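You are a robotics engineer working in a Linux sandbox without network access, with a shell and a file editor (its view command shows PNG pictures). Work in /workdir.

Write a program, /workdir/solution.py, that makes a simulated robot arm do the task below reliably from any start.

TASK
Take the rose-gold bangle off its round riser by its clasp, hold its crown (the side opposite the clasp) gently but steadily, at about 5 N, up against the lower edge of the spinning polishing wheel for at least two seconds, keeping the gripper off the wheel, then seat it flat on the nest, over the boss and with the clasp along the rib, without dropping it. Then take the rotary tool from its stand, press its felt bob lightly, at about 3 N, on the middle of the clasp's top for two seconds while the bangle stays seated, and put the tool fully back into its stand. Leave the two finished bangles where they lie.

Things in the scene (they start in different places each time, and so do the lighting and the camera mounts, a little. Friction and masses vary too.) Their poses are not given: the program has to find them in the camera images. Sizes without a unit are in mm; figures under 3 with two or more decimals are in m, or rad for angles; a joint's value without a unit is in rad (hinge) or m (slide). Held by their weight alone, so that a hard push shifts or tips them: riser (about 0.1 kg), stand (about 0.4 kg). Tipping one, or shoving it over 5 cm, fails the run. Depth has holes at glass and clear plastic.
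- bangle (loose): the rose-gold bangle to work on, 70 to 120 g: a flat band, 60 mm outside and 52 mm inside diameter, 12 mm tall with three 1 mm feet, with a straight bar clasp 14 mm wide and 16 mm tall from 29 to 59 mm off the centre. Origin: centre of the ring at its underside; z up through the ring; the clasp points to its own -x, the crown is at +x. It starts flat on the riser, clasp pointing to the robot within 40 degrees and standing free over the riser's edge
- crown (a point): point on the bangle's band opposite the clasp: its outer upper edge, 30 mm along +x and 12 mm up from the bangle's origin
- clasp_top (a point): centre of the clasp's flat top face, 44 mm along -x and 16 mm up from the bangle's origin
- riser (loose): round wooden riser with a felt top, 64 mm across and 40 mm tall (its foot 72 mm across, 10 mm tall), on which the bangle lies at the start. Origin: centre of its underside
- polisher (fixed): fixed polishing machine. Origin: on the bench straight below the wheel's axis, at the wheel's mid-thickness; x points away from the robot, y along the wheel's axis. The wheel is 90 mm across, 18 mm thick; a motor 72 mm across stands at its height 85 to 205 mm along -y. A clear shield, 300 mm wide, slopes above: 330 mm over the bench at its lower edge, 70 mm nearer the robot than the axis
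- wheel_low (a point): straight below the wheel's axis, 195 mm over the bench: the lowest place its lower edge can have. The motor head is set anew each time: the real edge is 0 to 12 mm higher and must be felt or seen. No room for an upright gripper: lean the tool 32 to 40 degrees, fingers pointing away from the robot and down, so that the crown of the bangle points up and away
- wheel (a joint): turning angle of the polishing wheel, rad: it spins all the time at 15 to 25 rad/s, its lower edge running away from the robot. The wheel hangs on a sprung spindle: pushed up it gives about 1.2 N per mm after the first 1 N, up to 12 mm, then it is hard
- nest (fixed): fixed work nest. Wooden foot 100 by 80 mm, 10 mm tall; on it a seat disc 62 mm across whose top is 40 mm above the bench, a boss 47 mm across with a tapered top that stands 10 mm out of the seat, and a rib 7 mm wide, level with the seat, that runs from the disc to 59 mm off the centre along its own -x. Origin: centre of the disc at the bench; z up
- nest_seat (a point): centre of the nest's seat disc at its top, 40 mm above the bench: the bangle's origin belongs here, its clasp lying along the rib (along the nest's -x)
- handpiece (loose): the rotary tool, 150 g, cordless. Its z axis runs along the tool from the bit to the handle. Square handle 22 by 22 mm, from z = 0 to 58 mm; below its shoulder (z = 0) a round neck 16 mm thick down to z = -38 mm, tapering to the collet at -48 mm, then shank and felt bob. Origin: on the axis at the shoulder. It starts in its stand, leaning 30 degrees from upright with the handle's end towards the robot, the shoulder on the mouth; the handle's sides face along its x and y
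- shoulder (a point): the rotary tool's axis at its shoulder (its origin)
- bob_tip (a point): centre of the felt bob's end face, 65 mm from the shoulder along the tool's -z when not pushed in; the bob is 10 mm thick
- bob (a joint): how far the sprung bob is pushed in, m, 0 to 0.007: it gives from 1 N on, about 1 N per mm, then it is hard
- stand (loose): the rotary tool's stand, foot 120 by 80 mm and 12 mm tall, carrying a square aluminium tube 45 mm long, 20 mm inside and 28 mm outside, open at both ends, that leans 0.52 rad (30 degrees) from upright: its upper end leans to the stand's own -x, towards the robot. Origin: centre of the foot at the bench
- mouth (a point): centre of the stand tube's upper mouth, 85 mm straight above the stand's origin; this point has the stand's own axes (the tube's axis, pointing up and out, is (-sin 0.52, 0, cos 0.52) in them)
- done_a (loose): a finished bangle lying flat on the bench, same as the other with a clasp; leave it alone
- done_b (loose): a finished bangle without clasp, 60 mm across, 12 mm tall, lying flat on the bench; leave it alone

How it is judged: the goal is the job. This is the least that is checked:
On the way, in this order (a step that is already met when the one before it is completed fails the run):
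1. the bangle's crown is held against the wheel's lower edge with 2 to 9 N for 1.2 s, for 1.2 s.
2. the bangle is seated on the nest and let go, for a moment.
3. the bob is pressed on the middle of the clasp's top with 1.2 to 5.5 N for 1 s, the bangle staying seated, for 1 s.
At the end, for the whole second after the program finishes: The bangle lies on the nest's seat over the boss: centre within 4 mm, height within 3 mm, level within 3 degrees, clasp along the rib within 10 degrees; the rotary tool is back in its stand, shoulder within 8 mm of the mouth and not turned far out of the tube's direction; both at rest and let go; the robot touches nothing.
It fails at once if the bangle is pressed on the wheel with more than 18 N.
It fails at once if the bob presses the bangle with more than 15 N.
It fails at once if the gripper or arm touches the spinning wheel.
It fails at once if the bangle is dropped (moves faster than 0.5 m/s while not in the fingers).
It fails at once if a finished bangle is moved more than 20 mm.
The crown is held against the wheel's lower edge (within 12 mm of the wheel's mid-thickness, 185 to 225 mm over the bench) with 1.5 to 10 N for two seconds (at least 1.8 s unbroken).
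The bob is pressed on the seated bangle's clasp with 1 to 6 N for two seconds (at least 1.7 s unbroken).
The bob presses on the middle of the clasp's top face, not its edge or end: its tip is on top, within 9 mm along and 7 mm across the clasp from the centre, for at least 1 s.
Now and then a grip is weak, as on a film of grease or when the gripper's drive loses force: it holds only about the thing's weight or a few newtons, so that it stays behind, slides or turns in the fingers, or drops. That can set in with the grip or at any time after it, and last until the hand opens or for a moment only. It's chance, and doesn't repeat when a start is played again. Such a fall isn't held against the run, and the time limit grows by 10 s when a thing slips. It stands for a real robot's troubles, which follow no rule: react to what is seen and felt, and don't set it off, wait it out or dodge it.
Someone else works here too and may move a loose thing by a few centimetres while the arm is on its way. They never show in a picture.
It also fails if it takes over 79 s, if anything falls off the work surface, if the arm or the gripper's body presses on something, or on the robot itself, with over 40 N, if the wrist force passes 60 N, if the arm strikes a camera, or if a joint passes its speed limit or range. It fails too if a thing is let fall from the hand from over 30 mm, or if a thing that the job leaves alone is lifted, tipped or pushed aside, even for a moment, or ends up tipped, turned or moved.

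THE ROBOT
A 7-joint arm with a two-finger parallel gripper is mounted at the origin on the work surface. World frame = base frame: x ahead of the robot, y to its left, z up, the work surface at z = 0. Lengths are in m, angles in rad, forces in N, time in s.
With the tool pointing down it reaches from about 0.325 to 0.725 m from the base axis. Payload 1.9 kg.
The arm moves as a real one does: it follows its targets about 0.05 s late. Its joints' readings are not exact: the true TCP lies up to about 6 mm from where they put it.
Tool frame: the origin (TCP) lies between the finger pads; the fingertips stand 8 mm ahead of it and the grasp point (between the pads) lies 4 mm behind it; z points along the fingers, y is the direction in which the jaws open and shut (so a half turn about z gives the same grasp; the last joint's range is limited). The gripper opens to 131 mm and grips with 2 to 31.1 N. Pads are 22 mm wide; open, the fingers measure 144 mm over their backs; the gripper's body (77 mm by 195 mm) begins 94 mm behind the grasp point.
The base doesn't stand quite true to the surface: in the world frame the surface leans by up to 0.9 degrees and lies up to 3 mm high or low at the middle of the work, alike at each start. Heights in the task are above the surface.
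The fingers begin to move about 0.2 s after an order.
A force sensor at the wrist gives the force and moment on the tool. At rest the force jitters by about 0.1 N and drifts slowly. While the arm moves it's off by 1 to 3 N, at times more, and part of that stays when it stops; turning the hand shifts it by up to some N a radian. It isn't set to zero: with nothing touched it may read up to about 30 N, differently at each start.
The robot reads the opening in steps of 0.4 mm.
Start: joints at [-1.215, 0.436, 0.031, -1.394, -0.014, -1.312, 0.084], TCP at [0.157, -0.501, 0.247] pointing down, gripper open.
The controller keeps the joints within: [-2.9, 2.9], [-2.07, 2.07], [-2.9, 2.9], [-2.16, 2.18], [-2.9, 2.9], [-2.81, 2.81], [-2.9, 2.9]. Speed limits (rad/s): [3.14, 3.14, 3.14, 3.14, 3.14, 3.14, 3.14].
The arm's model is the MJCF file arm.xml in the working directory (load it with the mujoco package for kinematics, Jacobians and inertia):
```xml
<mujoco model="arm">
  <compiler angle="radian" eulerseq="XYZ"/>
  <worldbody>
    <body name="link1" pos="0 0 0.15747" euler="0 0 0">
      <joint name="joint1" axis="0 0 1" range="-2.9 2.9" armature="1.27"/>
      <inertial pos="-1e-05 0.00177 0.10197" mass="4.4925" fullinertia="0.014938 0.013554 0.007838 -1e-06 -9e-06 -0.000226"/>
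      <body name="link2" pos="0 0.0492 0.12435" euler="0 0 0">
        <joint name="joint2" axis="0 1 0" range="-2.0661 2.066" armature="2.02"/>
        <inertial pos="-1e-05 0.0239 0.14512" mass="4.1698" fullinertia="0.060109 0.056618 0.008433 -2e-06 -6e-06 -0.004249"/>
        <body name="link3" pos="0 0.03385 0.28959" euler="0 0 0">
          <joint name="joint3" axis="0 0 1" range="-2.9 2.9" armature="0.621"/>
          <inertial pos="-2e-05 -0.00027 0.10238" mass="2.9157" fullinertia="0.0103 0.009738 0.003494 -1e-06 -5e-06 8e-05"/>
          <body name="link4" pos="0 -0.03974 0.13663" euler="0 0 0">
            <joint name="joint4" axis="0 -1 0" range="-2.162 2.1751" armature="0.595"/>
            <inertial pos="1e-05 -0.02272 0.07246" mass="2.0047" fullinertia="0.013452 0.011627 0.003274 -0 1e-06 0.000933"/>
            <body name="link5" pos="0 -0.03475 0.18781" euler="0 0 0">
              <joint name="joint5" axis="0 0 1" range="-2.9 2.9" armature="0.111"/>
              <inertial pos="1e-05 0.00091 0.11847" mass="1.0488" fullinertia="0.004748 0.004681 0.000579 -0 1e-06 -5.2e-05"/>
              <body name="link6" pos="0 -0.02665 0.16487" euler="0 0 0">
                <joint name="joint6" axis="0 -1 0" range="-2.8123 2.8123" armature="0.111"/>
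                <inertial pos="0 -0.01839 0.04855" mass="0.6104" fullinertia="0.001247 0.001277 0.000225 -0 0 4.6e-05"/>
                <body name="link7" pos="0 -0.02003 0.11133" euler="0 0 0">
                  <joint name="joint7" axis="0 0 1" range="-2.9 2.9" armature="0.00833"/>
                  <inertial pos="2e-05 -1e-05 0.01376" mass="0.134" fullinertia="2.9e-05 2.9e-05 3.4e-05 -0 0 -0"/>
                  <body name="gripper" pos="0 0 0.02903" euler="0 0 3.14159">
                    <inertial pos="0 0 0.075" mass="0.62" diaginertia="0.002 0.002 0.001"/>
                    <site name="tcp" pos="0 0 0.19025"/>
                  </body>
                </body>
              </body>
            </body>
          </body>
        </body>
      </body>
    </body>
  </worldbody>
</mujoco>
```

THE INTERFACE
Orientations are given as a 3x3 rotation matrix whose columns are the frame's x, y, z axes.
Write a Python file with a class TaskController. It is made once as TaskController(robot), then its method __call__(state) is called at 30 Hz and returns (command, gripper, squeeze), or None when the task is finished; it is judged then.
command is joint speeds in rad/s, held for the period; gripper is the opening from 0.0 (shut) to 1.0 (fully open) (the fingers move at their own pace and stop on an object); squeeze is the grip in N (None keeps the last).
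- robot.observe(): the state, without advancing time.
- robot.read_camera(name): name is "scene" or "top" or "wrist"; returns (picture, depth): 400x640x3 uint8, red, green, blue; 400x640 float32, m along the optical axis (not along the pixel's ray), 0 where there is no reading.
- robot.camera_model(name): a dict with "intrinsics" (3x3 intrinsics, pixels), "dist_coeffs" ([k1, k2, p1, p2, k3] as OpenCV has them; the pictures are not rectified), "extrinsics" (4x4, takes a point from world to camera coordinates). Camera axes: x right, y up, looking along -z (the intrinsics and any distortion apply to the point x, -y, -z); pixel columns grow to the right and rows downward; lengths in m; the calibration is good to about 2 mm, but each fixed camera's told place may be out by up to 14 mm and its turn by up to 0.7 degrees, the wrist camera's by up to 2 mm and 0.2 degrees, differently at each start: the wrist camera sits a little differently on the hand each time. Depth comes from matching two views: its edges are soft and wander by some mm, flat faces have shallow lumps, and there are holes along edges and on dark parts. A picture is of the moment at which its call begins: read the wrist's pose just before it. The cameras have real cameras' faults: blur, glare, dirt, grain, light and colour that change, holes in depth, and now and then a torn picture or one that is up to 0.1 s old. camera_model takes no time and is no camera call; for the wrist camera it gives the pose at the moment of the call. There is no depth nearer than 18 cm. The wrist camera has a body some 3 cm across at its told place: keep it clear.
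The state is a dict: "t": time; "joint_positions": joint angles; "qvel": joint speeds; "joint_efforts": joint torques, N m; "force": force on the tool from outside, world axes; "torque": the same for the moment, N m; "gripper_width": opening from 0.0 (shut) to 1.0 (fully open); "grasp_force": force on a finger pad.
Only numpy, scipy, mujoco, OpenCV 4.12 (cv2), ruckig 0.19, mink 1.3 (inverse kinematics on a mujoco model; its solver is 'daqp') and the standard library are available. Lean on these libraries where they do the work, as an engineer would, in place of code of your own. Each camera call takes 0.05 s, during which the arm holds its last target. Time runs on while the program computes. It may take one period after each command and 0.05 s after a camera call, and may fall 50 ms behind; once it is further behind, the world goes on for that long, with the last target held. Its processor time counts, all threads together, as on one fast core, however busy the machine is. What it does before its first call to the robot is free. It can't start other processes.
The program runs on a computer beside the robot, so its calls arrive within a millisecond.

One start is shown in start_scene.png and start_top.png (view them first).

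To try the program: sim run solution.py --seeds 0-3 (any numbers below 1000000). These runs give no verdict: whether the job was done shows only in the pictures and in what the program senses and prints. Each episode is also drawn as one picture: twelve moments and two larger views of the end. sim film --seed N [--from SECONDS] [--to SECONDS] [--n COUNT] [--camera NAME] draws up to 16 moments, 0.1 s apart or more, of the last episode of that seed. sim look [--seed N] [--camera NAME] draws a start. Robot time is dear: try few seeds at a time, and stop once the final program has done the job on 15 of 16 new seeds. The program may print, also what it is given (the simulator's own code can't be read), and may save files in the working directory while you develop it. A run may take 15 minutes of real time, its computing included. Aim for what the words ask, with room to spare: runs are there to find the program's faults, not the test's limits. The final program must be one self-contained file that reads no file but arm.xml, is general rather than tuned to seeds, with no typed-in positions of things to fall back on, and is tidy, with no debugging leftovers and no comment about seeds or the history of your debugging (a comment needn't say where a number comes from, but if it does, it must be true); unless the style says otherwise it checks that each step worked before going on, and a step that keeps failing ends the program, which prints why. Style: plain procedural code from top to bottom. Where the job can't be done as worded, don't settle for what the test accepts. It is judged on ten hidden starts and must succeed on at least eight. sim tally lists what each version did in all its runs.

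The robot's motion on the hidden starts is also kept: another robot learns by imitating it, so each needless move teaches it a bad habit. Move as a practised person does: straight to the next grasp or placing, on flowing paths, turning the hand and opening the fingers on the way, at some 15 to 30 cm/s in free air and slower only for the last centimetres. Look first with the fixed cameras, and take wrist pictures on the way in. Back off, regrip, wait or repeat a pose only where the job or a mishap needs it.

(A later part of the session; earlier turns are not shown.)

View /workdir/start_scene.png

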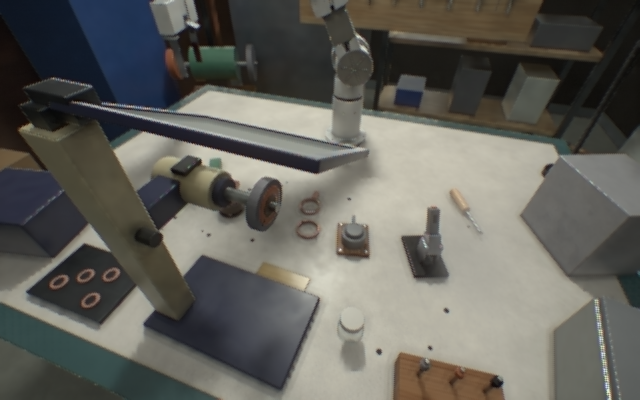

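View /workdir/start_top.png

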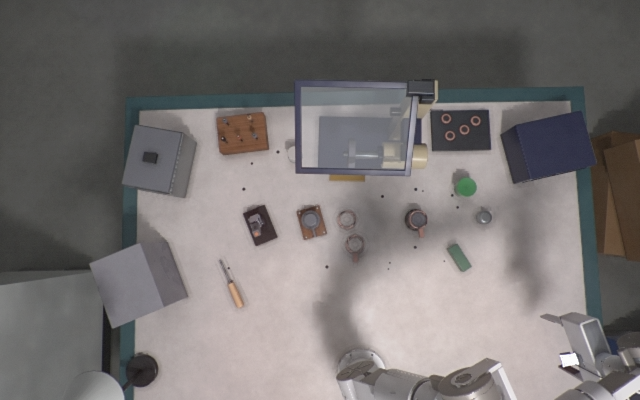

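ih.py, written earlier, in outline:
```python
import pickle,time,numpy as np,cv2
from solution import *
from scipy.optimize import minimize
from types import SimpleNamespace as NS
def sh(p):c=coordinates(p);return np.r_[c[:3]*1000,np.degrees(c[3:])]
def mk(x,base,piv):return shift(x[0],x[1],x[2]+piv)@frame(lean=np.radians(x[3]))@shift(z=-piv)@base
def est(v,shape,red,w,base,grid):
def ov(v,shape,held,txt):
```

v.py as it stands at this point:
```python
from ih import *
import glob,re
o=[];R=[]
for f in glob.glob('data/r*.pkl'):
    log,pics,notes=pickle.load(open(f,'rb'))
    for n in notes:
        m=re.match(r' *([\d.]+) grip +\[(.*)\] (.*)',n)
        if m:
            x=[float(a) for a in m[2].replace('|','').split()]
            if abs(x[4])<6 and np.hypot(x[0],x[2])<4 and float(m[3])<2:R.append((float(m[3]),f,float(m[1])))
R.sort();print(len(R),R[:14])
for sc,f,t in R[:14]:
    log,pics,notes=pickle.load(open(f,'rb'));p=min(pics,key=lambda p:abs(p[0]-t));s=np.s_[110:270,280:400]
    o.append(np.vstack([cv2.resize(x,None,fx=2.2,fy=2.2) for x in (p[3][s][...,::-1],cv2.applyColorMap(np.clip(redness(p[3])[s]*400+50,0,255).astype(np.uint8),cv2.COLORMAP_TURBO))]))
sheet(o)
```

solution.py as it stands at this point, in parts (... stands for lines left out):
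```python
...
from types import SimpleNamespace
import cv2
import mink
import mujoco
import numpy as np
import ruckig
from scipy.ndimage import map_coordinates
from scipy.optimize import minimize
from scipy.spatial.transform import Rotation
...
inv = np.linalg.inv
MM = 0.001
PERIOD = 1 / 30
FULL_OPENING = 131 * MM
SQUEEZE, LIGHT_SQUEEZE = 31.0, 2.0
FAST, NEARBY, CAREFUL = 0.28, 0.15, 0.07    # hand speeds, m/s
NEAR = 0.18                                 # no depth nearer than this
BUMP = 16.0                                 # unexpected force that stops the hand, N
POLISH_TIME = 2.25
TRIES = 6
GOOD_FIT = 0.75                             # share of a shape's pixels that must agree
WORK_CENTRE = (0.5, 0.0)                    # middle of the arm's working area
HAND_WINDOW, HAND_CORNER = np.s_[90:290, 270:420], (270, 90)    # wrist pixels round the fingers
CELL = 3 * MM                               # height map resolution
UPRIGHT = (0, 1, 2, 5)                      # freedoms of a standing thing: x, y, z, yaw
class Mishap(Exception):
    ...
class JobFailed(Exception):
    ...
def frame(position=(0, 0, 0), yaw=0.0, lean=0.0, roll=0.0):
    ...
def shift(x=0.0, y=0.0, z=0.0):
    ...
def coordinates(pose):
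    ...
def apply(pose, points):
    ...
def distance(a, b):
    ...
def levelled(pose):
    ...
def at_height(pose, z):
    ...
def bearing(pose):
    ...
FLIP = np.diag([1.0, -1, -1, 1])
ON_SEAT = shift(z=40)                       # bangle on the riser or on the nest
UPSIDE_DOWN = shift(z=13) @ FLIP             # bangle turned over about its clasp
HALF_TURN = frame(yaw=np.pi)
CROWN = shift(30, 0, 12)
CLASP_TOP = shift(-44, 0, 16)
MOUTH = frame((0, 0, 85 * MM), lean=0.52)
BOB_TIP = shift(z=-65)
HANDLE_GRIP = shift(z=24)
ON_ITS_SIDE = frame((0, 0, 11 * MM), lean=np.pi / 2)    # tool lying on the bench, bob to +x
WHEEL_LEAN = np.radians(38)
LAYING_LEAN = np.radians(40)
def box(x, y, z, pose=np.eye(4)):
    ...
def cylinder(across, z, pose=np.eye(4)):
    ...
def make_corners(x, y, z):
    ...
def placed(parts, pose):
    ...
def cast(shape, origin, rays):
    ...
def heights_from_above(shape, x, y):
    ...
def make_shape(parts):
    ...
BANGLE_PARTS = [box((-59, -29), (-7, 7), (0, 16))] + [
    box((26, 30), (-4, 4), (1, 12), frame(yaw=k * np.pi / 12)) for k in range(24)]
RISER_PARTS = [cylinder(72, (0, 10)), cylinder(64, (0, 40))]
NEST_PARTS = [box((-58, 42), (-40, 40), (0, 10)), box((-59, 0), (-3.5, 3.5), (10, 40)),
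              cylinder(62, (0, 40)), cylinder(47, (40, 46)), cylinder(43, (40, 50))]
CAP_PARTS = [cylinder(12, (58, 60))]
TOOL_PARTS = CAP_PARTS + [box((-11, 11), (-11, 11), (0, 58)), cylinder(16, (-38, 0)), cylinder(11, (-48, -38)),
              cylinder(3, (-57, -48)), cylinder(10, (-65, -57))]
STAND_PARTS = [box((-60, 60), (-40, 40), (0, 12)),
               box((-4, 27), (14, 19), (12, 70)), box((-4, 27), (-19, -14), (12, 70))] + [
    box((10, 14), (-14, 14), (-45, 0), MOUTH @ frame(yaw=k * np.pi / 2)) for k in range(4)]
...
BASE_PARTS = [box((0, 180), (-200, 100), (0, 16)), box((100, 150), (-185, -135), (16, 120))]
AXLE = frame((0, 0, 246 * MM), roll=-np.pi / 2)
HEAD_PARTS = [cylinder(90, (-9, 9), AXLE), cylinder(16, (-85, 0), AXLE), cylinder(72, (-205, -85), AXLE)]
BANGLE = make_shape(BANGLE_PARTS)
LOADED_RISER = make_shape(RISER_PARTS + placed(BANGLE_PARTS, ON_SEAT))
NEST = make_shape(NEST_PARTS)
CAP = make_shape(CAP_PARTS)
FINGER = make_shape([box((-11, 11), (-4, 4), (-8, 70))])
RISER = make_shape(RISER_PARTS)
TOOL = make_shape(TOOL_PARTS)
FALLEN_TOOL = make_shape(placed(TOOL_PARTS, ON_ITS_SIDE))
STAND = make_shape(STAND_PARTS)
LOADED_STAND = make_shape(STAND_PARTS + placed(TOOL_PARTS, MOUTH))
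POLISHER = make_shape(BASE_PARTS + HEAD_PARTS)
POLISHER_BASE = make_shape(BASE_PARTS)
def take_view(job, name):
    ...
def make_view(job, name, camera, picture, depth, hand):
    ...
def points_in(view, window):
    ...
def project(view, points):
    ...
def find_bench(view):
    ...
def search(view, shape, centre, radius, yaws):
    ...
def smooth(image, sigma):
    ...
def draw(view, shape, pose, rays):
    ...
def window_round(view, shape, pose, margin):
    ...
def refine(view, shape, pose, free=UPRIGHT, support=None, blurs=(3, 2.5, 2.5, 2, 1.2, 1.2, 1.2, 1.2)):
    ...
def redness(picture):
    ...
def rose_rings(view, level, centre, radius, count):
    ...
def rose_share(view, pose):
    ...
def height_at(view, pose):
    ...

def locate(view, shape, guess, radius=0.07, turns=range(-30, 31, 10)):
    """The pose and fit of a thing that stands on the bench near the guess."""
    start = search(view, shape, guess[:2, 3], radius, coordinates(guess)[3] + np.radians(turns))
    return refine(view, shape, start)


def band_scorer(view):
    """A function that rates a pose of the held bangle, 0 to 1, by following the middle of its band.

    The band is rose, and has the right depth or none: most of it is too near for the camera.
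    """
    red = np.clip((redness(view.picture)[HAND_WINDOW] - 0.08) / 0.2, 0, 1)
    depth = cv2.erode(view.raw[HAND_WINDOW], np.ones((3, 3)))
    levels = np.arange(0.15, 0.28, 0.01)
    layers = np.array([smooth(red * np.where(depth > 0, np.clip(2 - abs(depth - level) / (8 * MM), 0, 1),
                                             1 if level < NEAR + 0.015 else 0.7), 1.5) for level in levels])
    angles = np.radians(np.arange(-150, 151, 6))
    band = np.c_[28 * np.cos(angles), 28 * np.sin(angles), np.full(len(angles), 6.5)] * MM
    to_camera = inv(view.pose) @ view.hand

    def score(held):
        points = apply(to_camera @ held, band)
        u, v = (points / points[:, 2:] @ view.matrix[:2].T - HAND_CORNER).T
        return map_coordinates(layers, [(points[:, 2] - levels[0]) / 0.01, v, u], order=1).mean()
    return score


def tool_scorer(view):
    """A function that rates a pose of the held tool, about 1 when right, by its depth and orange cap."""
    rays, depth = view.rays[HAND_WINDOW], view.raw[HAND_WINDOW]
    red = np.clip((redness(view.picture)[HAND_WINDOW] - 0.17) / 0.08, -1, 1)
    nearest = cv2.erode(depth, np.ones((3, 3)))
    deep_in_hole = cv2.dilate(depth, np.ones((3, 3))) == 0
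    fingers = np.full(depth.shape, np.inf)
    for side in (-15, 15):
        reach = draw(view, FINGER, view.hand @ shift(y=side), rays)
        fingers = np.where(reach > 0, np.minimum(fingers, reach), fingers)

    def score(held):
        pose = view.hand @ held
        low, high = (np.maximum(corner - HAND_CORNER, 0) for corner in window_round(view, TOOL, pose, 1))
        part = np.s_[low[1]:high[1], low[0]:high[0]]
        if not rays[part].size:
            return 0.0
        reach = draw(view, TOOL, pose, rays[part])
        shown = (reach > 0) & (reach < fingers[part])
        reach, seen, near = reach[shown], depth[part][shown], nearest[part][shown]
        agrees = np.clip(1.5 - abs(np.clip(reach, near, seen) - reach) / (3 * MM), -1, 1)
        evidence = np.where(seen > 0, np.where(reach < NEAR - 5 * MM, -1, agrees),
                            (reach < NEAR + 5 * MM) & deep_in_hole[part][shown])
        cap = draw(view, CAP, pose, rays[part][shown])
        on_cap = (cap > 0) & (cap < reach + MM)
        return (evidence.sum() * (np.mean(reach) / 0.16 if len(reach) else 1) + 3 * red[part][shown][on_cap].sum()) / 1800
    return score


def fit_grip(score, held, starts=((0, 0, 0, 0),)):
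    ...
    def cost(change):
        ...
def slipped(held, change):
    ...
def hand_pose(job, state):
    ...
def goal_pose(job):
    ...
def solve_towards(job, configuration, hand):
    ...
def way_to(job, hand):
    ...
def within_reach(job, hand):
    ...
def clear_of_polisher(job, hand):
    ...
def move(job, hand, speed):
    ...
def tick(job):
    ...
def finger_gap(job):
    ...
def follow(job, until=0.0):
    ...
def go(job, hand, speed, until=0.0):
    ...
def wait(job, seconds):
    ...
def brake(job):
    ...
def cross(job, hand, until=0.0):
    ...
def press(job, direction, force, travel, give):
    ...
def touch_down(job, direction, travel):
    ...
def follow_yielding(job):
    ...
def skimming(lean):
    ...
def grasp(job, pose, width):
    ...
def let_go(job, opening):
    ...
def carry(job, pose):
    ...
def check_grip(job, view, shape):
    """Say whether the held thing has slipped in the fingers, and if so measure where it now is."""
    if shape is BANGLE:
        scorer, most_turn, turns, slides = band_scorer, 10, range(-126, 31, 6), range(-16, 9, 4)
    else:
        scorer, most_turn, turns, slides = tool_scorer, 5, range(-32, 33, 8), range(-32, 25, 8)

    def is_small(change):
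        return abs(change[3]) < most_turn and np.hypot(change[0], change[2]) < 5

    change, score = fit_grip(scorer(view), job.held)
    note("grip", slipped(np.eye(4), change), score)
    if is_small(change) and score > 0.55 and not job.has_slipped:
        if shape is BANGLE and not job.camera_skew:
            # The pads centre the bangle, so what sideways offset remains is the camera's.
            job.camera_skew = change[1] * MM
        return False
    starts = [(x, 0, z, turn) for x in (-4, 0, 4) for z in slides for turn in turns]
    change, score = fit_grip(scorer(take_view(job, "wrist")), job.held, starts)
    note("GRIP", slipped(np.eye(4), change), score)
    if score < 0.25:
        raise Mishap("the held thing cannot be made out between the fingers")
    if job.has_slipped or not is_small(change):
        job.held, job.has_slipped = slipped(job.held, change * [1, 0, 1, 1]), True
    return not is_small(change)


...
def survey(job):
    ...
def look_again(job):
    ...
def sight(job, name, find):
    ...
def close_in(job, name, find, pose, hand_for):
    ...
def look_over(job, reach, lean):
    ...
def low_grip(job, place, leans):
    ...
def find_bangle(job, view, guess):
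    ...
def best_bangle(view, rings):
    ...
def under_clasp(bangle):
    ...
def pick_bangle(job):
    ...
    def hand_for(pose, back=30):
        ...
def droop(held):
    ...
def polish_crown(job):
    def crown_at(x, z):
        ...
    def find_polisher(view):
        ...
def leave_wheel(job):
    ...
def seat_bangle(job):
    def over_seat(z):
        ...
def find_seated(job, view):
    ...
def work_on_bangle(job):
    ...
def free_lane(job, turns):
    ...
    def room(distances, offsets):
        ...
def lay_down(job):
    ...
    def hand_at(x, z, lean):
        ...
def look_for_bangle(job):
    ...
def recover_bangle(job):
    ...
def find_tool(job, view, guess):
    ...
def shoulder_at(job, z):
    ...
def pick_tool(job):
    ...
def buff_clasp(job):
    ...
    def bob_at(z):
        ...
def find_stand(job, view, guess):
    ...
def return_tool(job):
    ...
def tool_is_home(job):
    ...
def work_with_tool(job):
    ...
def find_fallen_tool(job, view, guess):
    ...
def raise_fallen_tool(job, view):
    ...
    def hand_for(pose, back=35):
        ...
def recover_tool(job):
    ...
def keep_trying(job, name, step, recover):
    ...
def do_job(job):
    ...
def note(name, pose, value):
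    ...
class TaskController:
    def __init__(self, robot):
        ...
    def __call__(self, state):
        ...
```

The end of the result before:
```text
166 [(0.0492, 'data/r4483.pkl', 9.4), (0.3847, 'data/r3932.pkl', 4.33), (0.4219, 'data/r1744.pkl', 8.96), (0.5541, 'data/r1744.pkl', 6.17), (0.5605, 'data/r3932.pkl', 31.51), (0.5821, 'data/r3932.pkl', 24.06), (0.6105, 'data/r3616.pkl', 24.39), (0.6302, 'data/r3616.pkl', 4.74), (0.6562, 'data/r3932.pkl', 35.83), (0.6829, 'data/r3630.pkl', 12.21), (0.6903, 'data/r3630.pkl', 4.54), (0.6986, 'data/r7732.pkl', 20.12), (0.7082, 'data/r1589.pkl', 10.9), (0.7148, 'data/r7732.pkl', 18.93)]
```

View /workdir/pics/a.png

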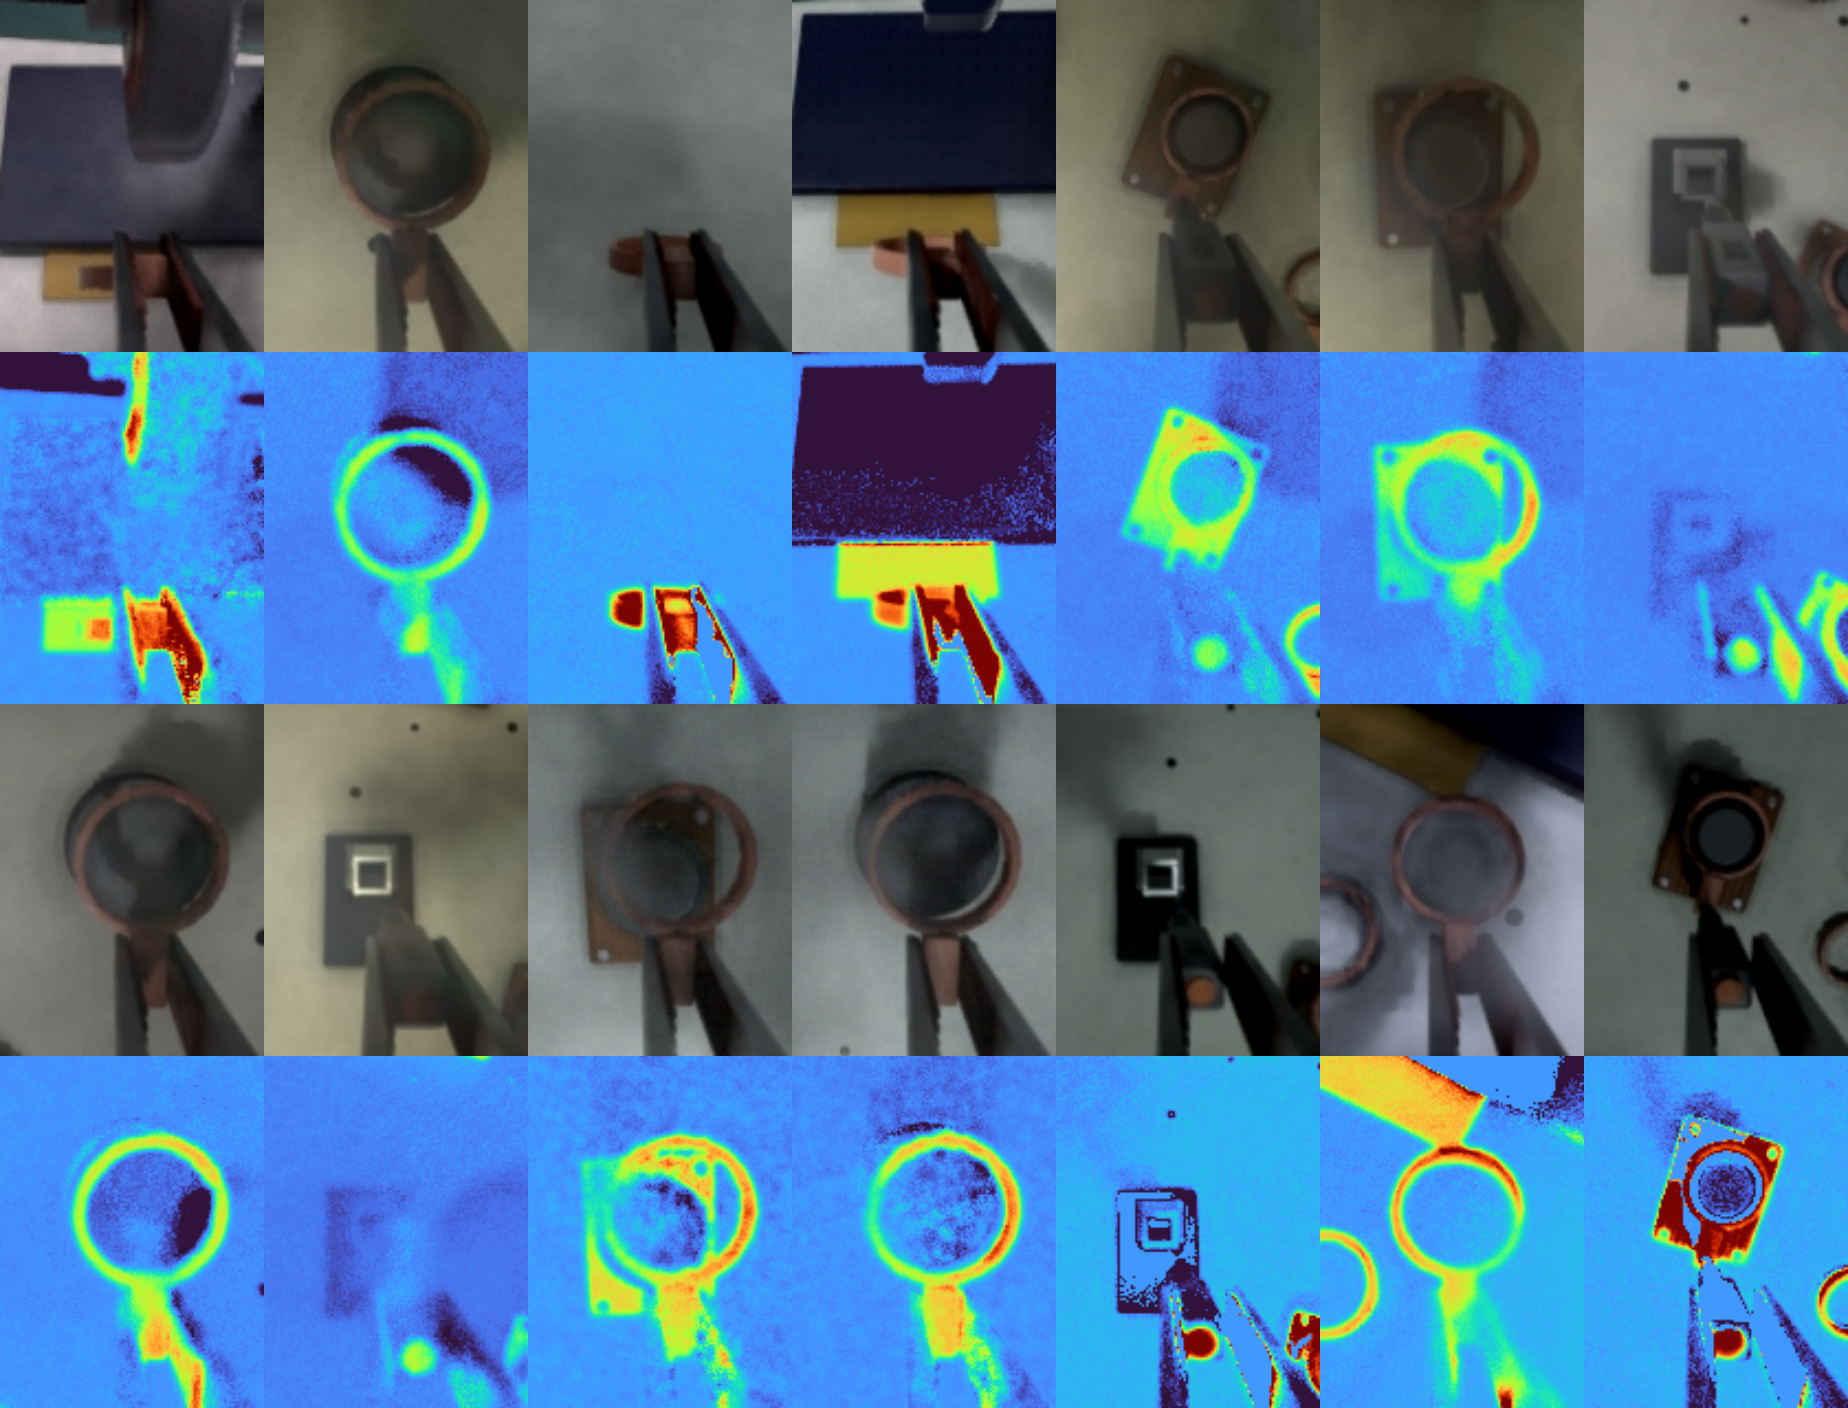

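```bash
cd /workdir; python - <<'E'
s=open('solution.py').read()
def rep(a,b,n=1):
    global s
    assert s.count(a)==n,(s.count(a),a)
    s=s.replace(a,b)
rep("def band_scorer(",'''def redness_in_hand(view):
    """The redness round the fingers, stretched where haze has washed the colours out."""
    red = redness(view.picture)[HAND_WINDOW]
    strongest = np.percentile(red * (view.raw[HAND_WINDOW] == 0), 99.6)
    return red / np.clip(strongest / 0.45, 0.3, 1)


def band_scorer(''')
rep("(redness(view.picture)[HAND_WINDOW] - ","(redness_in_hand(view) - ",2)
rep("score < 0.25","score < 0.15")
open('solution.py','w').write(s)
E
cat > v.py <<'E'
from ih import *
E
sed -i '/^GB=/,$d' ih.py; cat >> v.py <<'E'
import glob,re
B=[];T=[]
for f in glob.glob('data/r*.pkl'):
    log,pics,notes=pickle.load(open(f,'rb'))
    if any('GRIP' in n and abs(float(n.split('|')[1].split()[1]))>6 for n in notes) or any('lane' in n or 'FALLEN' in n or 'SLIPPED' in n for n in notes) or 'r7732' in f:
        notes=notes[:8]
    for n in notes:
        m=re.match(r' *([\d.]+) grip +\[(.*)\] (.*)',n)
        if not m:continue
        t=float(m[1]);p=min(pics,key=lambda p:abs(p[0]-t));v=make_view(NS(rays={},camera_skew=0),*p[1:])
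        w=[l for l in log if l[0]['t']<=t+.01][-1][0]['gripper_width']*131
        if w<18:x,sc=fit_grip(band_scorer(v),shift(45,0,-3));B.append([*x,sc*10])
        else:x,sc=fit_grip(tool_scorer(v),inv(HANDLE_GRIP));T.append([*x,sc*10])
for A in(B,T):print(len(A));print(np.percentile(A,[0,3,50,97,100],axis=0))
E
OMP_NUM_THREADS=1 python v.py; sed -n 1,75p solution.py; echo ......; sed -n '/^# -* moving/,$p' solution.py
```

```text
38
[[-0.6 -0.5 -1.  -5.5  7.4]
 [-0.6 -0.5 -0.7 -5.2  7.9]
 [ 0.3  0.2 -0.1 -2.1  9.7]
 [ 1.2  1.7  0.   0.1  9.9]
 [ 1.2  2.2  0.   0.5 10. ]]
39
[[-1.5 -2.3 -1.7 -2.9  8.3]
 [-0.9 -0.9 -1.6 -1.3  8.6]
 [ 0.  -0.   0.4  0.1 10. ]
 [ 0.8  1.4  2.7  1.9 10.7]
 [ 0.8  2.2  3.3  3.8 10.8]]
"""Polish a bangle's crown on the wheel, seat it on the nest and buff its clasp.

The job is the function do_job at the end. Every step that moves the arm is a
generator that yields one command per control period.
"""
from types import SimpleNamespace

import cv2
import mink
import mujoco
import numpy as np
import ruckig
from scipy.ndimage import map_coordinates
from scipy.optimize import minimize
from scipy.spatial.transform import Rotation

cv2.setNumThreads(1)
inv = np.linalg.inv

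MM = 0.001
PERIOD = 1 / 30
FULL_OPENING = 131 * MM
SQUEEZE, LIGHT_SQUEEZE = 31.0, 2.0
FAST, NEARBY, CAREFUL = 0.28, 0.15, 0.07    # hand speeds, m/s
NEAR = 0.18                                 # no depth nearer than this
BUMP = 16.0                                 # unexpected force that stops the hand, N
POLISH_TIME = 2.25
TRIES = 6
GOOD_FIT = 0.75                             # share of a shape's pixels that must agree
WORK_CENTRE = (0.5, 0.0)                    # middle of the arm's working area
HAND_WINDOW, HAND_CORNER = np.s_[90:290, 270:420], (270, 90)    # wrist pixels round the fingers
CELL = 3 * MM                               # height map resolution
UPRIGHT = (0, 1, 2, 5)                      # freedoms of a standing thing: x, y, z, yaw


class Mishap(Exception):
    """A step went wrong in a way that another try may put right."""


class JobFailed(Exception):
    """The job cannot go on; the message says why."""


# ---------------------------------------------------------------- geometry

def frame(position=(0, 0, 0), yaw=0.0, lean=0.0, roll=0.0):
    """A 4x4 pose. A positive lean raises its x axis."""
    pose = np.eye(4)
    pose[:3, :3] = Rotation.from_euler("ZYX", [yaw, -lean, roll]).as_matrix()
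    pose[:3, 3] = position
    return pose


def shift(x=0.0, y=0.0, z=0.0):
    """A translation given in mm."""
    pose = np.eye(4)
    pose[:3, 3] = np.array([x, y, z]) * MM
    return pose


def coordinates(pose):
    """The x, y, z, yaw, lean and roll of a pose."""
    return np.r_[pose[:3, 3], Rotation.from_matrix(pose[:3, :3]).as_euler("ZYX") * [1, -1, 1]]


def apply(pose, points):
    return np.asarray(points) @ pose[:3, :3].T + pose[:3, 3]


def distance(a, b):
    return np.linalg.norm(a[:3, 3] - b[:3, 3])


def levelled(pose):
    return frame(pose[:3, 3], coordinates(pose)[3])
......
# ---------------------------------------------------------------- moving

def hand_pose(job, state):
    job.measured.update(state["joint_positions"])
    return job.measured.get_transform_frame_to_world("tcp", "site").as_matrix() @ FLIP


def goal_pose(job):
    return frame(job.goal[:3], *job.goal[3:])


def solve_towards(job, configuration, hand):
    """One period's worth of inverse kinematics, drawing joints 3 and 5 gently towards zero."""
    job.reach.set_target(mink.SE3.from_matrix(hand @ FLIP))
    job.posture.set_target(configuration.q * [1, 1, 0, 1, 0, 1, 1])
    for _ in range(2):
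        speeds = mink.solve_ik(configuration, [job.reach, job.posture], PERIOD / 2, "daqp", limits=job.limits)
        configuration.integrate_inplace(speeds, PERIOD / 2)
    return np.linalg.norm(job.reach.compute_error(configuration) * [1, 1, 1, 0.2, 0.2, 0.2])


def way_to(job, hand):
    """The change of coordinates from the present goal to a pose, within the last joint's turn."""
    goal = coordinates(hand)
    goal[3] = bearing(hand) + (goal[3] - bearing(hand) + np.pi) % (2 * np.pi) - np.pi
    return goal - job.goal


def within_reach(job, hand):
    job.trial.update(job.commanded.q)
    change = way_to(job, hand)
    for share in np.minimum(np.linspace(0, 1.2, 60), 1):
        step = job.goal + share * change
        error = solve_towards(job, job.trial, frame(step[:3], *step[3:]))
    return error < MM


def clear_of_polisher(job, hand):
    """Whether the gripper's body, the camera and the wrist stay off the wheel, motor and shield."""
    outline = np.vstack([make_corners((-40, 40), (-100, 100), (98, 175)), make_corners((57, 91), (5, 39), (154, 188)),
                         make_corners((-45, 45), (-45, 45), (240, 330))])
    x, y, z = apply(inv(job.polisher) @ hand, outline).T / MM
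    return not np.any((x > -85) & (z > 305) & (y < 170) | (x > -60) & (z > 175) & (y < 110))


def move(job, hand, speed):
    """Start a straight leg from the present goal. Legs under way add up, which rounds the corners."""
    change = way_to(job, hand)
    length = max(np.linalg.norm(change[:3]), 0.25 * abs(change[3:]).max(), 1e-6)
    request = ruckig.InputParameter(1)
    request.target_position = [length]
    request.max_velocity, request.max_acceleration, request.max_jerk = [speed], [0.7], [4.0]
    profile = ruckig.Trajectory(1)
    ruckig.Ruckig(1).calculate(request, profile)
    times = np.arange(PERIOD, profile.duration, PERIOD)
    job.legs.append([change * (1 - profile.at_time(t)[0][0] / length) for t in times])
    job.goal = job.goal + change


def tick(job):
    """Advance the legs by one period, command the joint speeds for it, and watch for mishaps."""
    job.legs = [leg for leg in job.legs if leg]
    target = job.target if job.lagging else job.goal - sum(leg.pop(0) for leg in job.legs)
    job.stride, job.target = target - job.target, target
    before = job.commanded.q
    error = solve_towards(job, job.commanded, frame(target[:3], *target[3:]))
    yield (job.commanded.q - before) / PERIOD, job.opening / FULL_OPENING, job.squeeze

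    job.lagging = job.lagging + PERIOD if error > 4 * MM else 0.0
    if job.lagging > 1.0:
        raise JobFailed("the arm cannot reach where the hand has to go")
    push = job.state["force"] - job.usual_force
    job.usual_force = job.usual_force + push * PERIOD / 3
    if job.watchful and np.linalg.norm(push) > BUMP:
        job.goal, job.legs = coordinates(hand_pose(job, job.state)), []
        job.goal[3] = target[3]
        job.goal[:3] += 2 * MM * push / np.linalg.norm(push)
        job.stride = np.zeros(6)
        raise Mishap("the hand bumped into something")
    if job.held is not None and finger_gap(job) < job.held_width - 3 * MM:
        job.held = None
        raise Mishap("it slipped out of the fingers")
    job.weak_for = job.weak_for + PERIOD if job.state["grasp_force"] < 0.9 * SQUEEZE else 0.0
    if job.needs_firm_grip and job.weak_for > 0.2:
        raise Mishap("the grip lost its force")


def finger_gap(job):
    return job.state["gripper_width"] * FULL_OPENING


def follow(job, until=0.0):
    """Follow the legs until only `until` seconds of them are left."""
    while max(map(len, job.legs), default=0) * PERIOD > until:
        yield from tick(job)


def go(job, hand, speed, until=0.0):
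    move(job, hand, speed)
    yield from follow(job, until)


def wait(job, seconds):
    for _ in range(round(seconds / PERIOD)):
        yield from tick(job)


def brake(job):
    """Give up the legs under way and come to rest."""
    job.needs_firm_grip = False
    if any(job.legs):
        count = int(np.clip(np.linalg.norm(job.stride[:3]) / MM, 2, 8))
        job.goal = job.target + job.stride * count / 2
        job.legs = [[job.stride * (count - k) ** 2 / (2 * count) for k in range(1, count)]]
    job.watchful = False
    try:
        yield from follow(job)
        yield from wait(job, 0.15)
    finally:
        job.watchful = True


def cross(job, hand, until=0.0):
    """Travel to a pose on an arc that gains its height first."""
    if job.goal[2] < hand[2, 3] - 5 * MM:
        move(job, at_height(goal_pose(job), hand[2, 3]), FAST)
        yield from wait(job, 0.15)
        yield from follow(job, 0.65)
    yield from go(job, hand, FAST, until)


def press(job, direction, force, travel, give):
    """Feel along a direction for a sprung contact and hold the force on it for the polishing time.

    The contact must come within `travel`, and the force within `give` beyond the first touch.
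    """
    readings = []
    for _ in range(6):
        yield from tick(job)
        readings.append(job.state["force"])
    zero = np.mean(readings, axis=0)
    advance = speed = felt = steady = 0.0
    deadline = job.state["t"] + 8
    while steady < POLISH_TIME:
        felt += 0.5 * ((zero - job.state["force"]) @ direction - felt)
        wanted = 0.015 if felt < 0.8 else np.clip(3 * MM * (force - felt), -0.03, 0.015)
        speed += 0.5 * (wanted - speed)
        advance += speed * PERIOD
        if felt > 0.45 * force:
            travel = min(travel, advance + give)
        if advance > travel or job.state["t"] > deadline:
            raise Mishap(f"the contact force would not stay at {force:.0f} N")
        job.goal[:3] += direction * speed * PERIOD
        steady = steady + PERIOD if abs(felt - force) < (0.45 if steady else 0.2) * force else 0.0
        yield from tick(job)


def touch_down(job, direction, travel):
    """Creep along a direction until something stops the hand, or for at most `travel`."""
    step = 0.012 * PERIOD
    zero = job.state["force"]
    for _ in range(round(travel / step)):
        if (zero - job.state["force"]) @ direction > 3.0:
            break
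        job.goal[:3] += direction * step
        yield from tick(job)


def follow_yielding(job):
    """Follow the legs, loosening the grip as far as needed for the held thing to pivot in it."""
    zero, felt = job.state["force"], 0.0
    while any(job.legs):
        yield from tick(job)
        felt += 0.6 * (job.state["force"][2] - zero[2] - felt)
        if felt > 3.0:
            job.squeeze = max(0.5 * job.squeeze, LIGHT_SQUEEZE)


def skimming(lean):
    """The height of a leaning hand whose fingertips just clear the surface."""
    return (2 + 8 * np.cos(lean) + 11 * abs(np.sin(lean))) * MM


def grasp(job, pose, width):
    """Shut the fingers on a thing of known pose and width."""
    job.opening, job.squeeze = 0.0, SQUEEZE
    yield from wait(job, 0.25)
    gaps = []
    while len(gaps) < 4 or (np.ptp(gaps[-4:]) > 0.5 * MM and len(gaps) < 40):
        yield from tick(job)
        gaps.append(finger_gap(job))
    if abs(gaps[-1] - width) > 2.5 * MM:
        raise Mishap("the fingers did not close on it squarely")
    job.held, job.held_width, job.has_slipped = inv(hand_pose(job, job.state)) @ pose, width, False
    job.held[1, 3] = 0.0
    job.needs_firm_grip = True


def let_go(job, opening):
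    job.held, job.needs_firm_grip, job.opening = None, False, opening
    yield from wait(job, 0.3)
    for _ in range(30):
        if finger_gap(job) > opening - 6 * MM:
            return
        yield from tick(job)
    raise JobFailed("the fingers do not open")


def carry(job, pose):
    """The hand pose that puts the held thing at a pose."""
    return pose @ inv(job.held)


def check_grip(job, view, shape):
    """Say whether the held thing has slipped in the fingers, and if so measure where it now is."""
    if shape is BANGLE:
        scorer, most_turn, turns, slides = band_scorer, 10, range(-126, 31, 6), range(-16, 9, 4)
    else:
        scorer, most_turn, turns, slides = tool_scorer, 5, range(-32, 33, 8), range(-32, 25, 8)

    def is_small(change):
        return abs(change[3]) < most_turn and np.hypot(change[0], change[2]) < 5

    change, score = fit_grip(scorer(view), job.held)
    note("grip", slipped(np.eye(4), change), score)
    if is_small(change) and score > 0.55 and not job.has_slipped:
        if shape is BANGLE and not job.camera_skew:
            # The pads centre the bangle, so what sideways offset remains is the camera's.
            job.camera_skew = change[1] * MM
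        return False
    starts = [(x, 0, z, turn) for x in (-4, 0, 4) for z in slides for turn in turns]
    change, score = fit_grip(scorer(take_view(job, "wrist")), job.held, starts)
    note("GRIP", slipped(np.eye(4), change), score)
    if score < 0.15:
        raise Mishap("the held thing cannot be made out between the fingers")
    if job.has_slipped or not is_small(change):
        job.held, job.has_slipped = slipped(job.held, change * [1, 0, 1, 1]), True
    return not is_small(change)


# ---------------------------------------------------------------- the first look

def survey(job):
    """Find everything roughly with the fixed cameras, in coordinates levelled on the bench."""
    scene, top = take_view(job, "scene"), take_view(job, "top")
    found = []
    for name, shape, fine, turns in (("nest", NEST, NEST, range(-60, 61, 15)),
                                     ("stand", LOADED_STAND, LOADED_STAND, range(-60, 91, 15)),
                                     ("polisher", POLISHER, POLISHER_BASE, range(-24, 25, 6))):
        pose, fit = refine(scene, fine, search(scene, shape, WORK_CENTRE, 0.45, np.radians(turns)))
        note(name, pose, fit)
        if fit < GOOD_FIT:
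            raise Mishap(f"the {name} was not found")
        found.append(inv(scene.bench) @ pose)
    job.nest, job.stand, job.polisher = found
    rings = [(inv(top.bench) @ ring, height_at(top, ring)) for ring in rose_rings(top, 52 * MM, WORK_CENTRE, 0.45, 6)]
    raised = [ring for ring, height in rings if 0.025 < height < 0.06 and distance(ring, job.nest) > 0.08]
    if not raised:
        raise Mishap("the bangle was not found on its riser")
    job.bangle, job.riser, job.on_riser = raised[0], raised[0] @ inv(ON_SEAT), True
    job.finished = [at_height(ring, 0) for ring, height in rings if height < 0.015][:2]
    job.first_top = top
    for ring in job.finished: note("finished", ring, 0)
    note("bangle", job.bangle, 0)
    yield from tick(job)


def look_again(job):
    yield from wait(job, 0.1)


def sight(job, name, find):
    """Take wrist pictures until `find` gives a well-fitting pose. Returns it and the picture.

    A picture taken on the move counts only if the bench lies in it as it did in the one before.
    """
    for _ in range(3):
        view = take_view(job, "wrist")
        pose, fit = find(view)
        note(name, pose, fit)
        below = levelled(at_height(view.hand, 0))
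        drift = coordinates(inv((view.bench if job.bench is None else job.bench) @ below) @ view.bench @ below)
        stale = any(job.legs) and (abs(drift[2]) > 5 * MM or np.hypot(*drift[4:]) > np.radians(1.3))
        if fit > GOOD_FIT and not stale:
            job.bench = view.bench
            return pose, view
        note("RETAKE", pose, stale)
        yield from follow(job)
        yield from wait(job, 0.15)
    raise Mishap(f"the {name} was not seen where it should be")


def close_in(job, name, find, pose, hand_for):
    """Bring the hand to `hand_for(pose)`, just short of a loose thing, until it is seen to stay there."""
    for _ in range(4):
        aimed = pose
        yield from go(job, hand_for(aimed), NEARBY, 0.2)
        pose, _ = yield from sight(job, name, lambda view: find(job, view, aimed))
< truncated lines 387-498 >
...np.radians(20) and within_reach(job, over_seat(0))):
        raise Mishap("the bangle turned in the fingers")
    yield from go(job, over_seat(20), NEARBY, 0.2)
    job.nest, _ = yield from sight(job, "nest", lambda view: refine(view, NEST, job.nest))
    yield from go(job, over_seat(2.5), 0.04)
    yield from touch_down(job, -job.nest[:3, 2], 6 * MM)
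    yield from let_go(job, 48 * MM)
    job.bangle = job.nest @ ON_SEAT
    yield from go(job, shift(z=45) @ goal_pose(job), NEARBY, 0.25)
    offset, _ = yield from sight(job, "seated bangle", lambda view: find_seated(job, view))
    job.bangle = job.nest @ ON_SEAT @ offset
    x, y, z, yaw = coordinates(offset)[:4]
    if np.hypot(x, y) > 3.5 * MM or abs(z) > 2.5 * MM or abs(yaw) > np.radians(8):
        raise Mishap("the bangle does not lie flat on the seat")


def find_seated(job, view):
    """The bangle's offset from the nest's seat, and its fit."""
    nest, _ = refine(view, NEST, job.nest, support=(BANGLE, job.bangle))
    pose, fit = refine(view, BANGLE, nest @ inv(job.nest) @ job.bangle, support=(NEST, nest))
    return inv(nest @ ON_SEAT) @ pose, fit


def work_on_bangle(job):
    yield from pick_bangle(job)
    if not job.polished:
        yield from polish_crown(job)
        yield from leave_wheel(job)
    yield from seat_bangle(job)


def free_lane(job, turns):
    """The near end of a clear strip of bench, x along it, over which a leaning hand can be drawn back."""
    cell, half = 5 * MM, 200
    low, tall = np.ones((2, 2 * half, 2 * half), np.uint8)
    top = job.first_top
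    depth = cv2.medianBlur(top.depth, 5)
    points = apply(inv(top.bench) @ top.pose, (top.rays * depth[..., None])[depth > 0])
    points = points[abs(points[:, :2]).max(axis=1) < (half - 1) * cell]
    for free, height in ((low, 0.011), (tall, 0.06)):
        free[tuple((points[points[:, 2] > height, :2] / cell + half).astype(int).T)] = 0
    known = [(job.riser, 0.04), (job.nest, 0.06), (job.stand, 0.07)] + [(done, 0.05) for done in job.finished]
    for thing, radius in known:
        cv2.circle(low, (thing[1::-1, 3] / cell + half).astype(int), round(radius / cell), 0, -1)
    low, tall = (cv2.distanceTransform(free, cv2.DIST_L2, 5) * cell for free in (low, tall))

    reach, angle, turn = np.meshgrid(np.arange(0.395, 0.56, 0.015), np.arange(-1.0, 0.6, 0.03), np.radians(turns))
    end, along = (reach * np.exp(1j * angle)).ravel(), np.exp(1j * (angle + turn)).ravel()

    def room(distances, offsets):
        points = (end + np.outer(offsets, along)) / cell + half * (1 + 1j)
        return distances[points.real.astype(int), points.imag.astype(int)].min(axis=0)

    clearance = np.minimum(room(low, (0, 0.04, 0.08, 0.12)), room(tall, (-0.1, 0, 0.12)) - 0.06)
    merit = np.minimum(clearance, 0.06) - 0.03 * abs(end - complex(*job.goal[:2])) - 0.002 * abs(turn.ravel())
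    merit[abs(end - 0.33 * np.sin(LAYING_LEAN) * along) < 0.385] = -np.inf     # the wrist would be too near the base
    best = merit.argmax()
    note("lane", frame((end[best].real, end[best].imag, 0), np.angle(along[best])), clearance[best])
    return frame((end[best].real, end[best].imag, 0), np.angle(along[best]))


def lay_down(job):
    """Lay the held bangle right side up on the bench by dragging its hanging crown until it is flat."""
    check_grip(job, take_view(job, "wrist"), BANGLE)
    # A bangle that is upside down is let hang and then laid the other way, with the hand half turned.
    side = HALF_TURN if job.held[1, 1] < 0 else np.eye(4)
    lane = free_lane(job, (-90, -60, 60, 90) if side is HALF_TURN else range(-90, 91, 15))

    def hand_at(x, z, lean):
        return lane @ frame((x, 0, z), lean=lean) @ side

    if side is HALF_TURN:
        yield from cross(job, hand_at(0.06, 0.15, -0.45))
        job.squeeze = LIGHT_SQUEEZE
        yield from wait(job, 0.8)
        job.squeeze, job.has_slipped = SQUEEZE, True
        job.held = slipped(job.held, (0, 0, 0, -80))
    lean = None
    for _ in range(3):
        wanted = min(droop(side @ job.held), LAYING_LEAN)
        if lean is not None and abs(wanted - lean) < 0.1:
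            break
        lean = wanted
        run = 0.02 + 0.1 * np.sin(min(droop(side @ job.held) - lean, np.pi / 2))
        yield from cross(job, hand_at(run, 0.15, lean))
        yield from wait(job, 0.2)
        view = take_view(job, "wrist")
        check_grip(job, view, BANGLE)
    lane = view.bench @ lane
    hanging = -apply(frame(lean=lean) @ side @ job.held, BANGLE.corners)[:, 2].min()
    end = skimming(lean)
    start = max(hanging, end) + 8 * MM
    run = min(1.7 * (start - end), 0.12)
    yield from go(job, hand_at(run, start, lean), NEARBY, 0.15)
    move(job, hand_at(0.45 * run, start - 0.3 * (start - end), lean), 0.05)
    yield from follow_yielding(job)
    move(job, hand_at(0, end, lean), 0.05)
    yield from follow_yielding(job)
    job.bangle = lane @ shift(x=45)


def look_for_bangle(job):
    """Find the fallen bangle: the best-fitting rose ring that is not one of the finished ones."""
    view = yield from look_over(job, 0.46, 0.2)
    rings = [ring for level in (12, 28, 52) for ring in rose_rings(view, level * MM, job.goal[:2] * 1.15, 0.25, 4)
             if min(distance(at_height(ring, 0), done) for done in job.finished) > 0.03]
    pose, fit = best_bangle(view, rings)
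    if fit < GOOD_FIT:
        raise Mishap("the fallen bangle was not found")
    note("FALLEN", pose, fit)
    job.bangle, job.on_riser = pose, distance(pose, job.riser @ ON_SEAT) < 0.02


def recover_bangle(job):
    """Put the bangle down if it is still held, and look for it if it has fallen."""
    yield from brake(job)
    yield from leave_wheel(job)
    if job.held is not None and job.taken_from is not None:
        move(job, shift(z=1) @ job.taken_from, 0.05)
        yield from follow_yielding(job)
    elif job.held is not None:
        yield from lay_down(job)
    job.taken_from = None
    yield from let_go(job, (42 if job.on_riser else 26) * MM)
    if job.bangle is None:
        yield from look_for_bangle(job)
    elif job.goal[2] < job.bangle[2, 3] + 0.04:
        yield from go(job, goal_pose(job) @ shift(z=45), NEARBY, 0.3)


# ---------------------------------------------------------------- the rotary tool

def find_tool(job, view, guess):
    """The pose and fit of the tool in its stand; notes where the stand is."""
    resting = MOUTH @ shift(x=-2)           # the neck lies against the tube's lower wall
    stand, _ = locate(view, LOADED_STAND, guess @ inv(MOUTH))
    stand, fit = refine(view, STAND, stand, support=(TOOL, stand @ resting), blurs=(1.2, 1.2))
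    tool, tool_fit = refine(view, TOOL, stand @ resting, (0, 1, 2), (STAND, stand), (2, 1.2, 1.2, 1.2))
    if fit > GOOD_FIT:
        job.stand = stand
    return tool, min(fit, tool_fit)


def shoulder_at(job, z):
    """The hand pose that holds the tool on the tube's axis, z mm out of the stand."""
    return carry(job, job.stand @ MOUTH @ shift(z=z))


def pick_tool(job):
    job.opening = 48 * MM
    yield from cross(job, job.stand @ MOUTH @ shift(z=105), 0.25)
    tool, _ = yield from sight(job, "tool", lambda view: find_tool(job, view, job.stand @ MOUTH))
    tool = yield from close_in(job, "tool", find_tool, tool, lambda pose: pose @ HANDLE_GRIP @ shift(z=52))
    yield from go(job, tool @ HANDLE_GRIP, 0.12, 0.2)
    yield from grasp(job, tool, 22 * MM)
    job.taken_from = goal_pose(job)
    yield from go(job, shoulder_at(job, 45), NEARBY, 0.3)
    if check_grip(job, take_view(job, "wrist"), TOOL):
        raise Mishap("the tool slid in the fingers")
    yield from go(job, shoulder_at(job, 85), NEARBY, 0.25)
    job.taken_from, job.needs_firm_grip = None, False     # out of the tube, the way on is as short as the way back


def buff_clasp(job):
    spot = frame((job.bangle @ CLASP_TOP)[:3, 3], job.goal[3])

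    def bob_at(z):
        return carry(job, spot @ shift(z=z) @ inv(BOB_TIP))

    yield from go(job, bob_at(32), FAST, 0.2)
    if check_grip(job, take_view(job, "wrist"), TOOL):
        raise Mishap("the tool slid in the fingers")
    yield from go(job, bob_at(7), CAREFUL)
    offset, view = yield from sight(job, "seated bangle", lambda view: find_seated(job, view))
    if distance(offset, np.eye(4)) > 7 * MM:
        raise JobFailed("the bangle no longer lies on the seat")
    if check_grip(job, view, TOOL):
        raise Mishap("the tool slid in the fingers")
    yield from press(job, -job.bangle[:3, 2], 3.0, 16 * MM, 6 * MM)
    note("pressed", inv(job.bangle @ CLASP_TOP) @ hand_pose(job, job.state) @ job.held @ BOB_TIP, 1)
    job.buffed = True


def find_stand(job, view, guess):
    return locate(view, STAND, guess)


def return_tool(job):
    yield from cross(job, shoulder_at(job, 100), 0.25)
    stand, view = yield from sight(job, "stand", lambda view: find_stand(job, view, job.stand))
    if check_grip(job, view, TOOL):
        yield from go(job, shoulder_at(job, 100), NEARBY)
        check_grip(job, take_view(job, "wrist"), TOOL)
    job.stand = yield from close_in(job, "stand", find_stand, stand, lambda pose: carry(job, pose @ MOUTH @ shift(z=76)))
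    yield from go(job, shoulder_at(job, 3), 0.09)
    yield from touch_down(job, -(job.stand @ MOUTH)[:3, 2], 9 * MM)
    yield from let_go(job, 48 * MM)
    yield from go(job, goal_pose(job) @ shift(z=60), NEARBY)


def tool_is_home(job):
    tool, _ = yield from sight(job, "tool", lambda view: find_tool(job, view, job.stand @ MOUTH))
    note("end", inv(job.stand @ MOUTH) @ tool, 1)
    return distance(tool, job.stand @ MOUTH) < 5 * MM


def work_with_tool(job):
    if job.buffed and (yield from tool_is_home(job)):
        return
    yield from pick_tool(job)
    if not job.buffed:
        yield from buff_clasp(job)
    yield from return_tool(job)
    if not (yield from tool_is_home(job)):
        raise Mishap("the tool is not fully in its stand")


def find_fallen_tool(job, view, guess):
    pose, _ = locate(view, FALLEN_TOOL, guess, 0.02, (-10, 0, 10))
    return refine(view, FALLEN_TOOL, pose, (0, 1, 2, 4, 5))


def raise_fallen_tool(job, view):
    """Take the fallen tool by the handle's end and let it swing bob down in a light grip as it rises."""
    guesses = [search(view, FALLEN_TOOL, job.goal[:2] * 1.15, 0.17, np.radians(range(first, first + 90, 10)))
               for first in range(-180, 180, 90)]
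    pose, fit = max((find_fallen_tool(job, view, guess) for guess in guesses), key=lambda found: found[1])
    note("FALLEN", pose, fit)
    if fit < GOOD_FIT:
        raise Mishap("the fallen tool was not found")
    grip = low_grip(job, levelled(pose @ shift(x=-44)), (0, -12, -24))

    def hand_for(pose, back=35):
        return levelled(pose @ shift(x=-44)) @ grip @ shift(z=back)

    job.opening = 42 * MM
    yield from go(job, hand_for(pose, 100), FAST, 0.3)
    pose = yield from close_in(job, "fallen tool", find_fallen_tool, pose, hand_for)
    yield from go(job, hand_for(pose, 0), CAREFUL, 0.2)
    yield from grasp(job, pose @ ON_ITS_SIDE, 22 * MM)
    job.squeeze, job.needs_firm_grip = LIGHT_SQUEEZE, False
    yield from wait(job, 0.2)
    for angle in np.radians([25, 50, 72]):
        arc = shift(x=109 * (1 - np.cos(angle)) - 44, z=109 * np.sin(angle))
        yield from go(job, levelled(pose) @ arc @ grip, CAREFUL, 0.25)
    yield from follow(job)
    job.squeeze = SQUEEZE
    job.held, job.has_slipped = slipped(job.held, (0, 0, 0, -58)), True
    yield from wait(job, 0.3)
    yield from go(job, at_height(goal_pose(job), 0.19), NEARBY)
    check_grip(job, take_view(job, "wrist"), TOOL)
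    if not within_reach(job, shoulder_at(job, 0)):
        raise JobFailed("the fallen tool cannot be brought in line with its stand")


def recover_tool(job):
    """Get the tool back into its stand and the hand off it, from wherever the tool is."""
    yield from brake(job)
    if job.held is not None and job.taken_from is not None:
        yield from go(job, job.taken_from, CAREFUL)
        yield from let_go(job, 48 * MM)
    job.taken_from = None
    if job.held is None:
        yield from let_go(job, 48 * MM)
        if distance(goal_pose(job), job.stand @ MOUTH) < 0.09:
            yield from go(job, job.stand @ MOUTH @ shift(z=95), NEARBY)
            view = take_view(job, "wrist")
        else:
            view = yield from look_over(job, 0.41, 0.0)
        if find_tool(job, view, job.stand @ MOUTH)[1] > GOOD_FIT:
            return
        yield from raise_fallen_tool(job, view)
    elif distance(goal_pose(job), shoulder_at(job, 40)) < 0.045:
        yield from go(job, shoulder_at(job, 85), CAREFUL, 0.2)
    else:
        check_grip(job, take_view(job, "wrist"), TOOL)
    yield from return_tool(job)


# ---------------------------------------------------------------- the job

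def keep_trying(job, name, step, recover):
    """Do a step; after a mishap put things in order and do it again, a few times at most."""
    for attempt in range(TRIES):
        try:
            if attempt:
                yield from recover(job)
            yield from step(job)
            return
        except Mishap as mishap:
            reason = mishap
            print(f"{job.state['t']:.1f} s, {name}: {reason}")
    yield from brake(job)
    raise JobFailed(f"{name} failed {TRIES} times, last because {reason}")


def do_job(job):
    yield from keep_trying(job, "the first look", survey, look_again)
    yield from keep_trying(job, "work on the bangle", work_on_bangle, recover_bangle)
    yield from keep_trying(job, "work with the tool", work_with_tool, recover_tool)


def note(name, pose, value):
    pass


class TaskController:
    def __init__(self, robot):
        model = mujoco.MjModel.from_xml_path("arm.xml")
        speeds = {model.joint(k).name: 2.4 for k in range(model.njnt)}
        job = SimpleNamespace(
            robot=robot, state=robot.observe(), rays={}, camera_skew=0.0, bench=None,
            measured=mink.Configuration(model), commanded=mink.Configuration(model), trial=mink.Configuration(model),
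            reach=mink.FrameTask("tcp", "site", 1.0, 0.3), posture=mink.PostureTask(model, 0.003, gain=0.02),
            limits=[mink.ConfigurationLimit(model, min_distance_from_limits=0.02), mink.VelocityLimit(model, speeds)],
            legs=[], lagging=0.0, stride=np.zeros(6), opening=FULL_OPENING, squeeze=SQUEEZE, watchful=True,
            held=None, needs_firm_grip=False, weak_for=0.0, taken_from=None, at_wheel=False, polished=False, buffed=False)
        job.commanded.update(job.state["joint_positions"])
        job.goal = coordinates(hand_pose(job, job.state))
        job.target, job.usual_force = job.goal.copy(), job.state["force"]
        self.job, self.steps = job, do_job(job)

    def __call__(self, state):
        self.job.state = state
        try:
            return next(self.steps, None)
        except (JobFailed, Mishap) as reason:
            print("Stopped:", reason)
            return None
```

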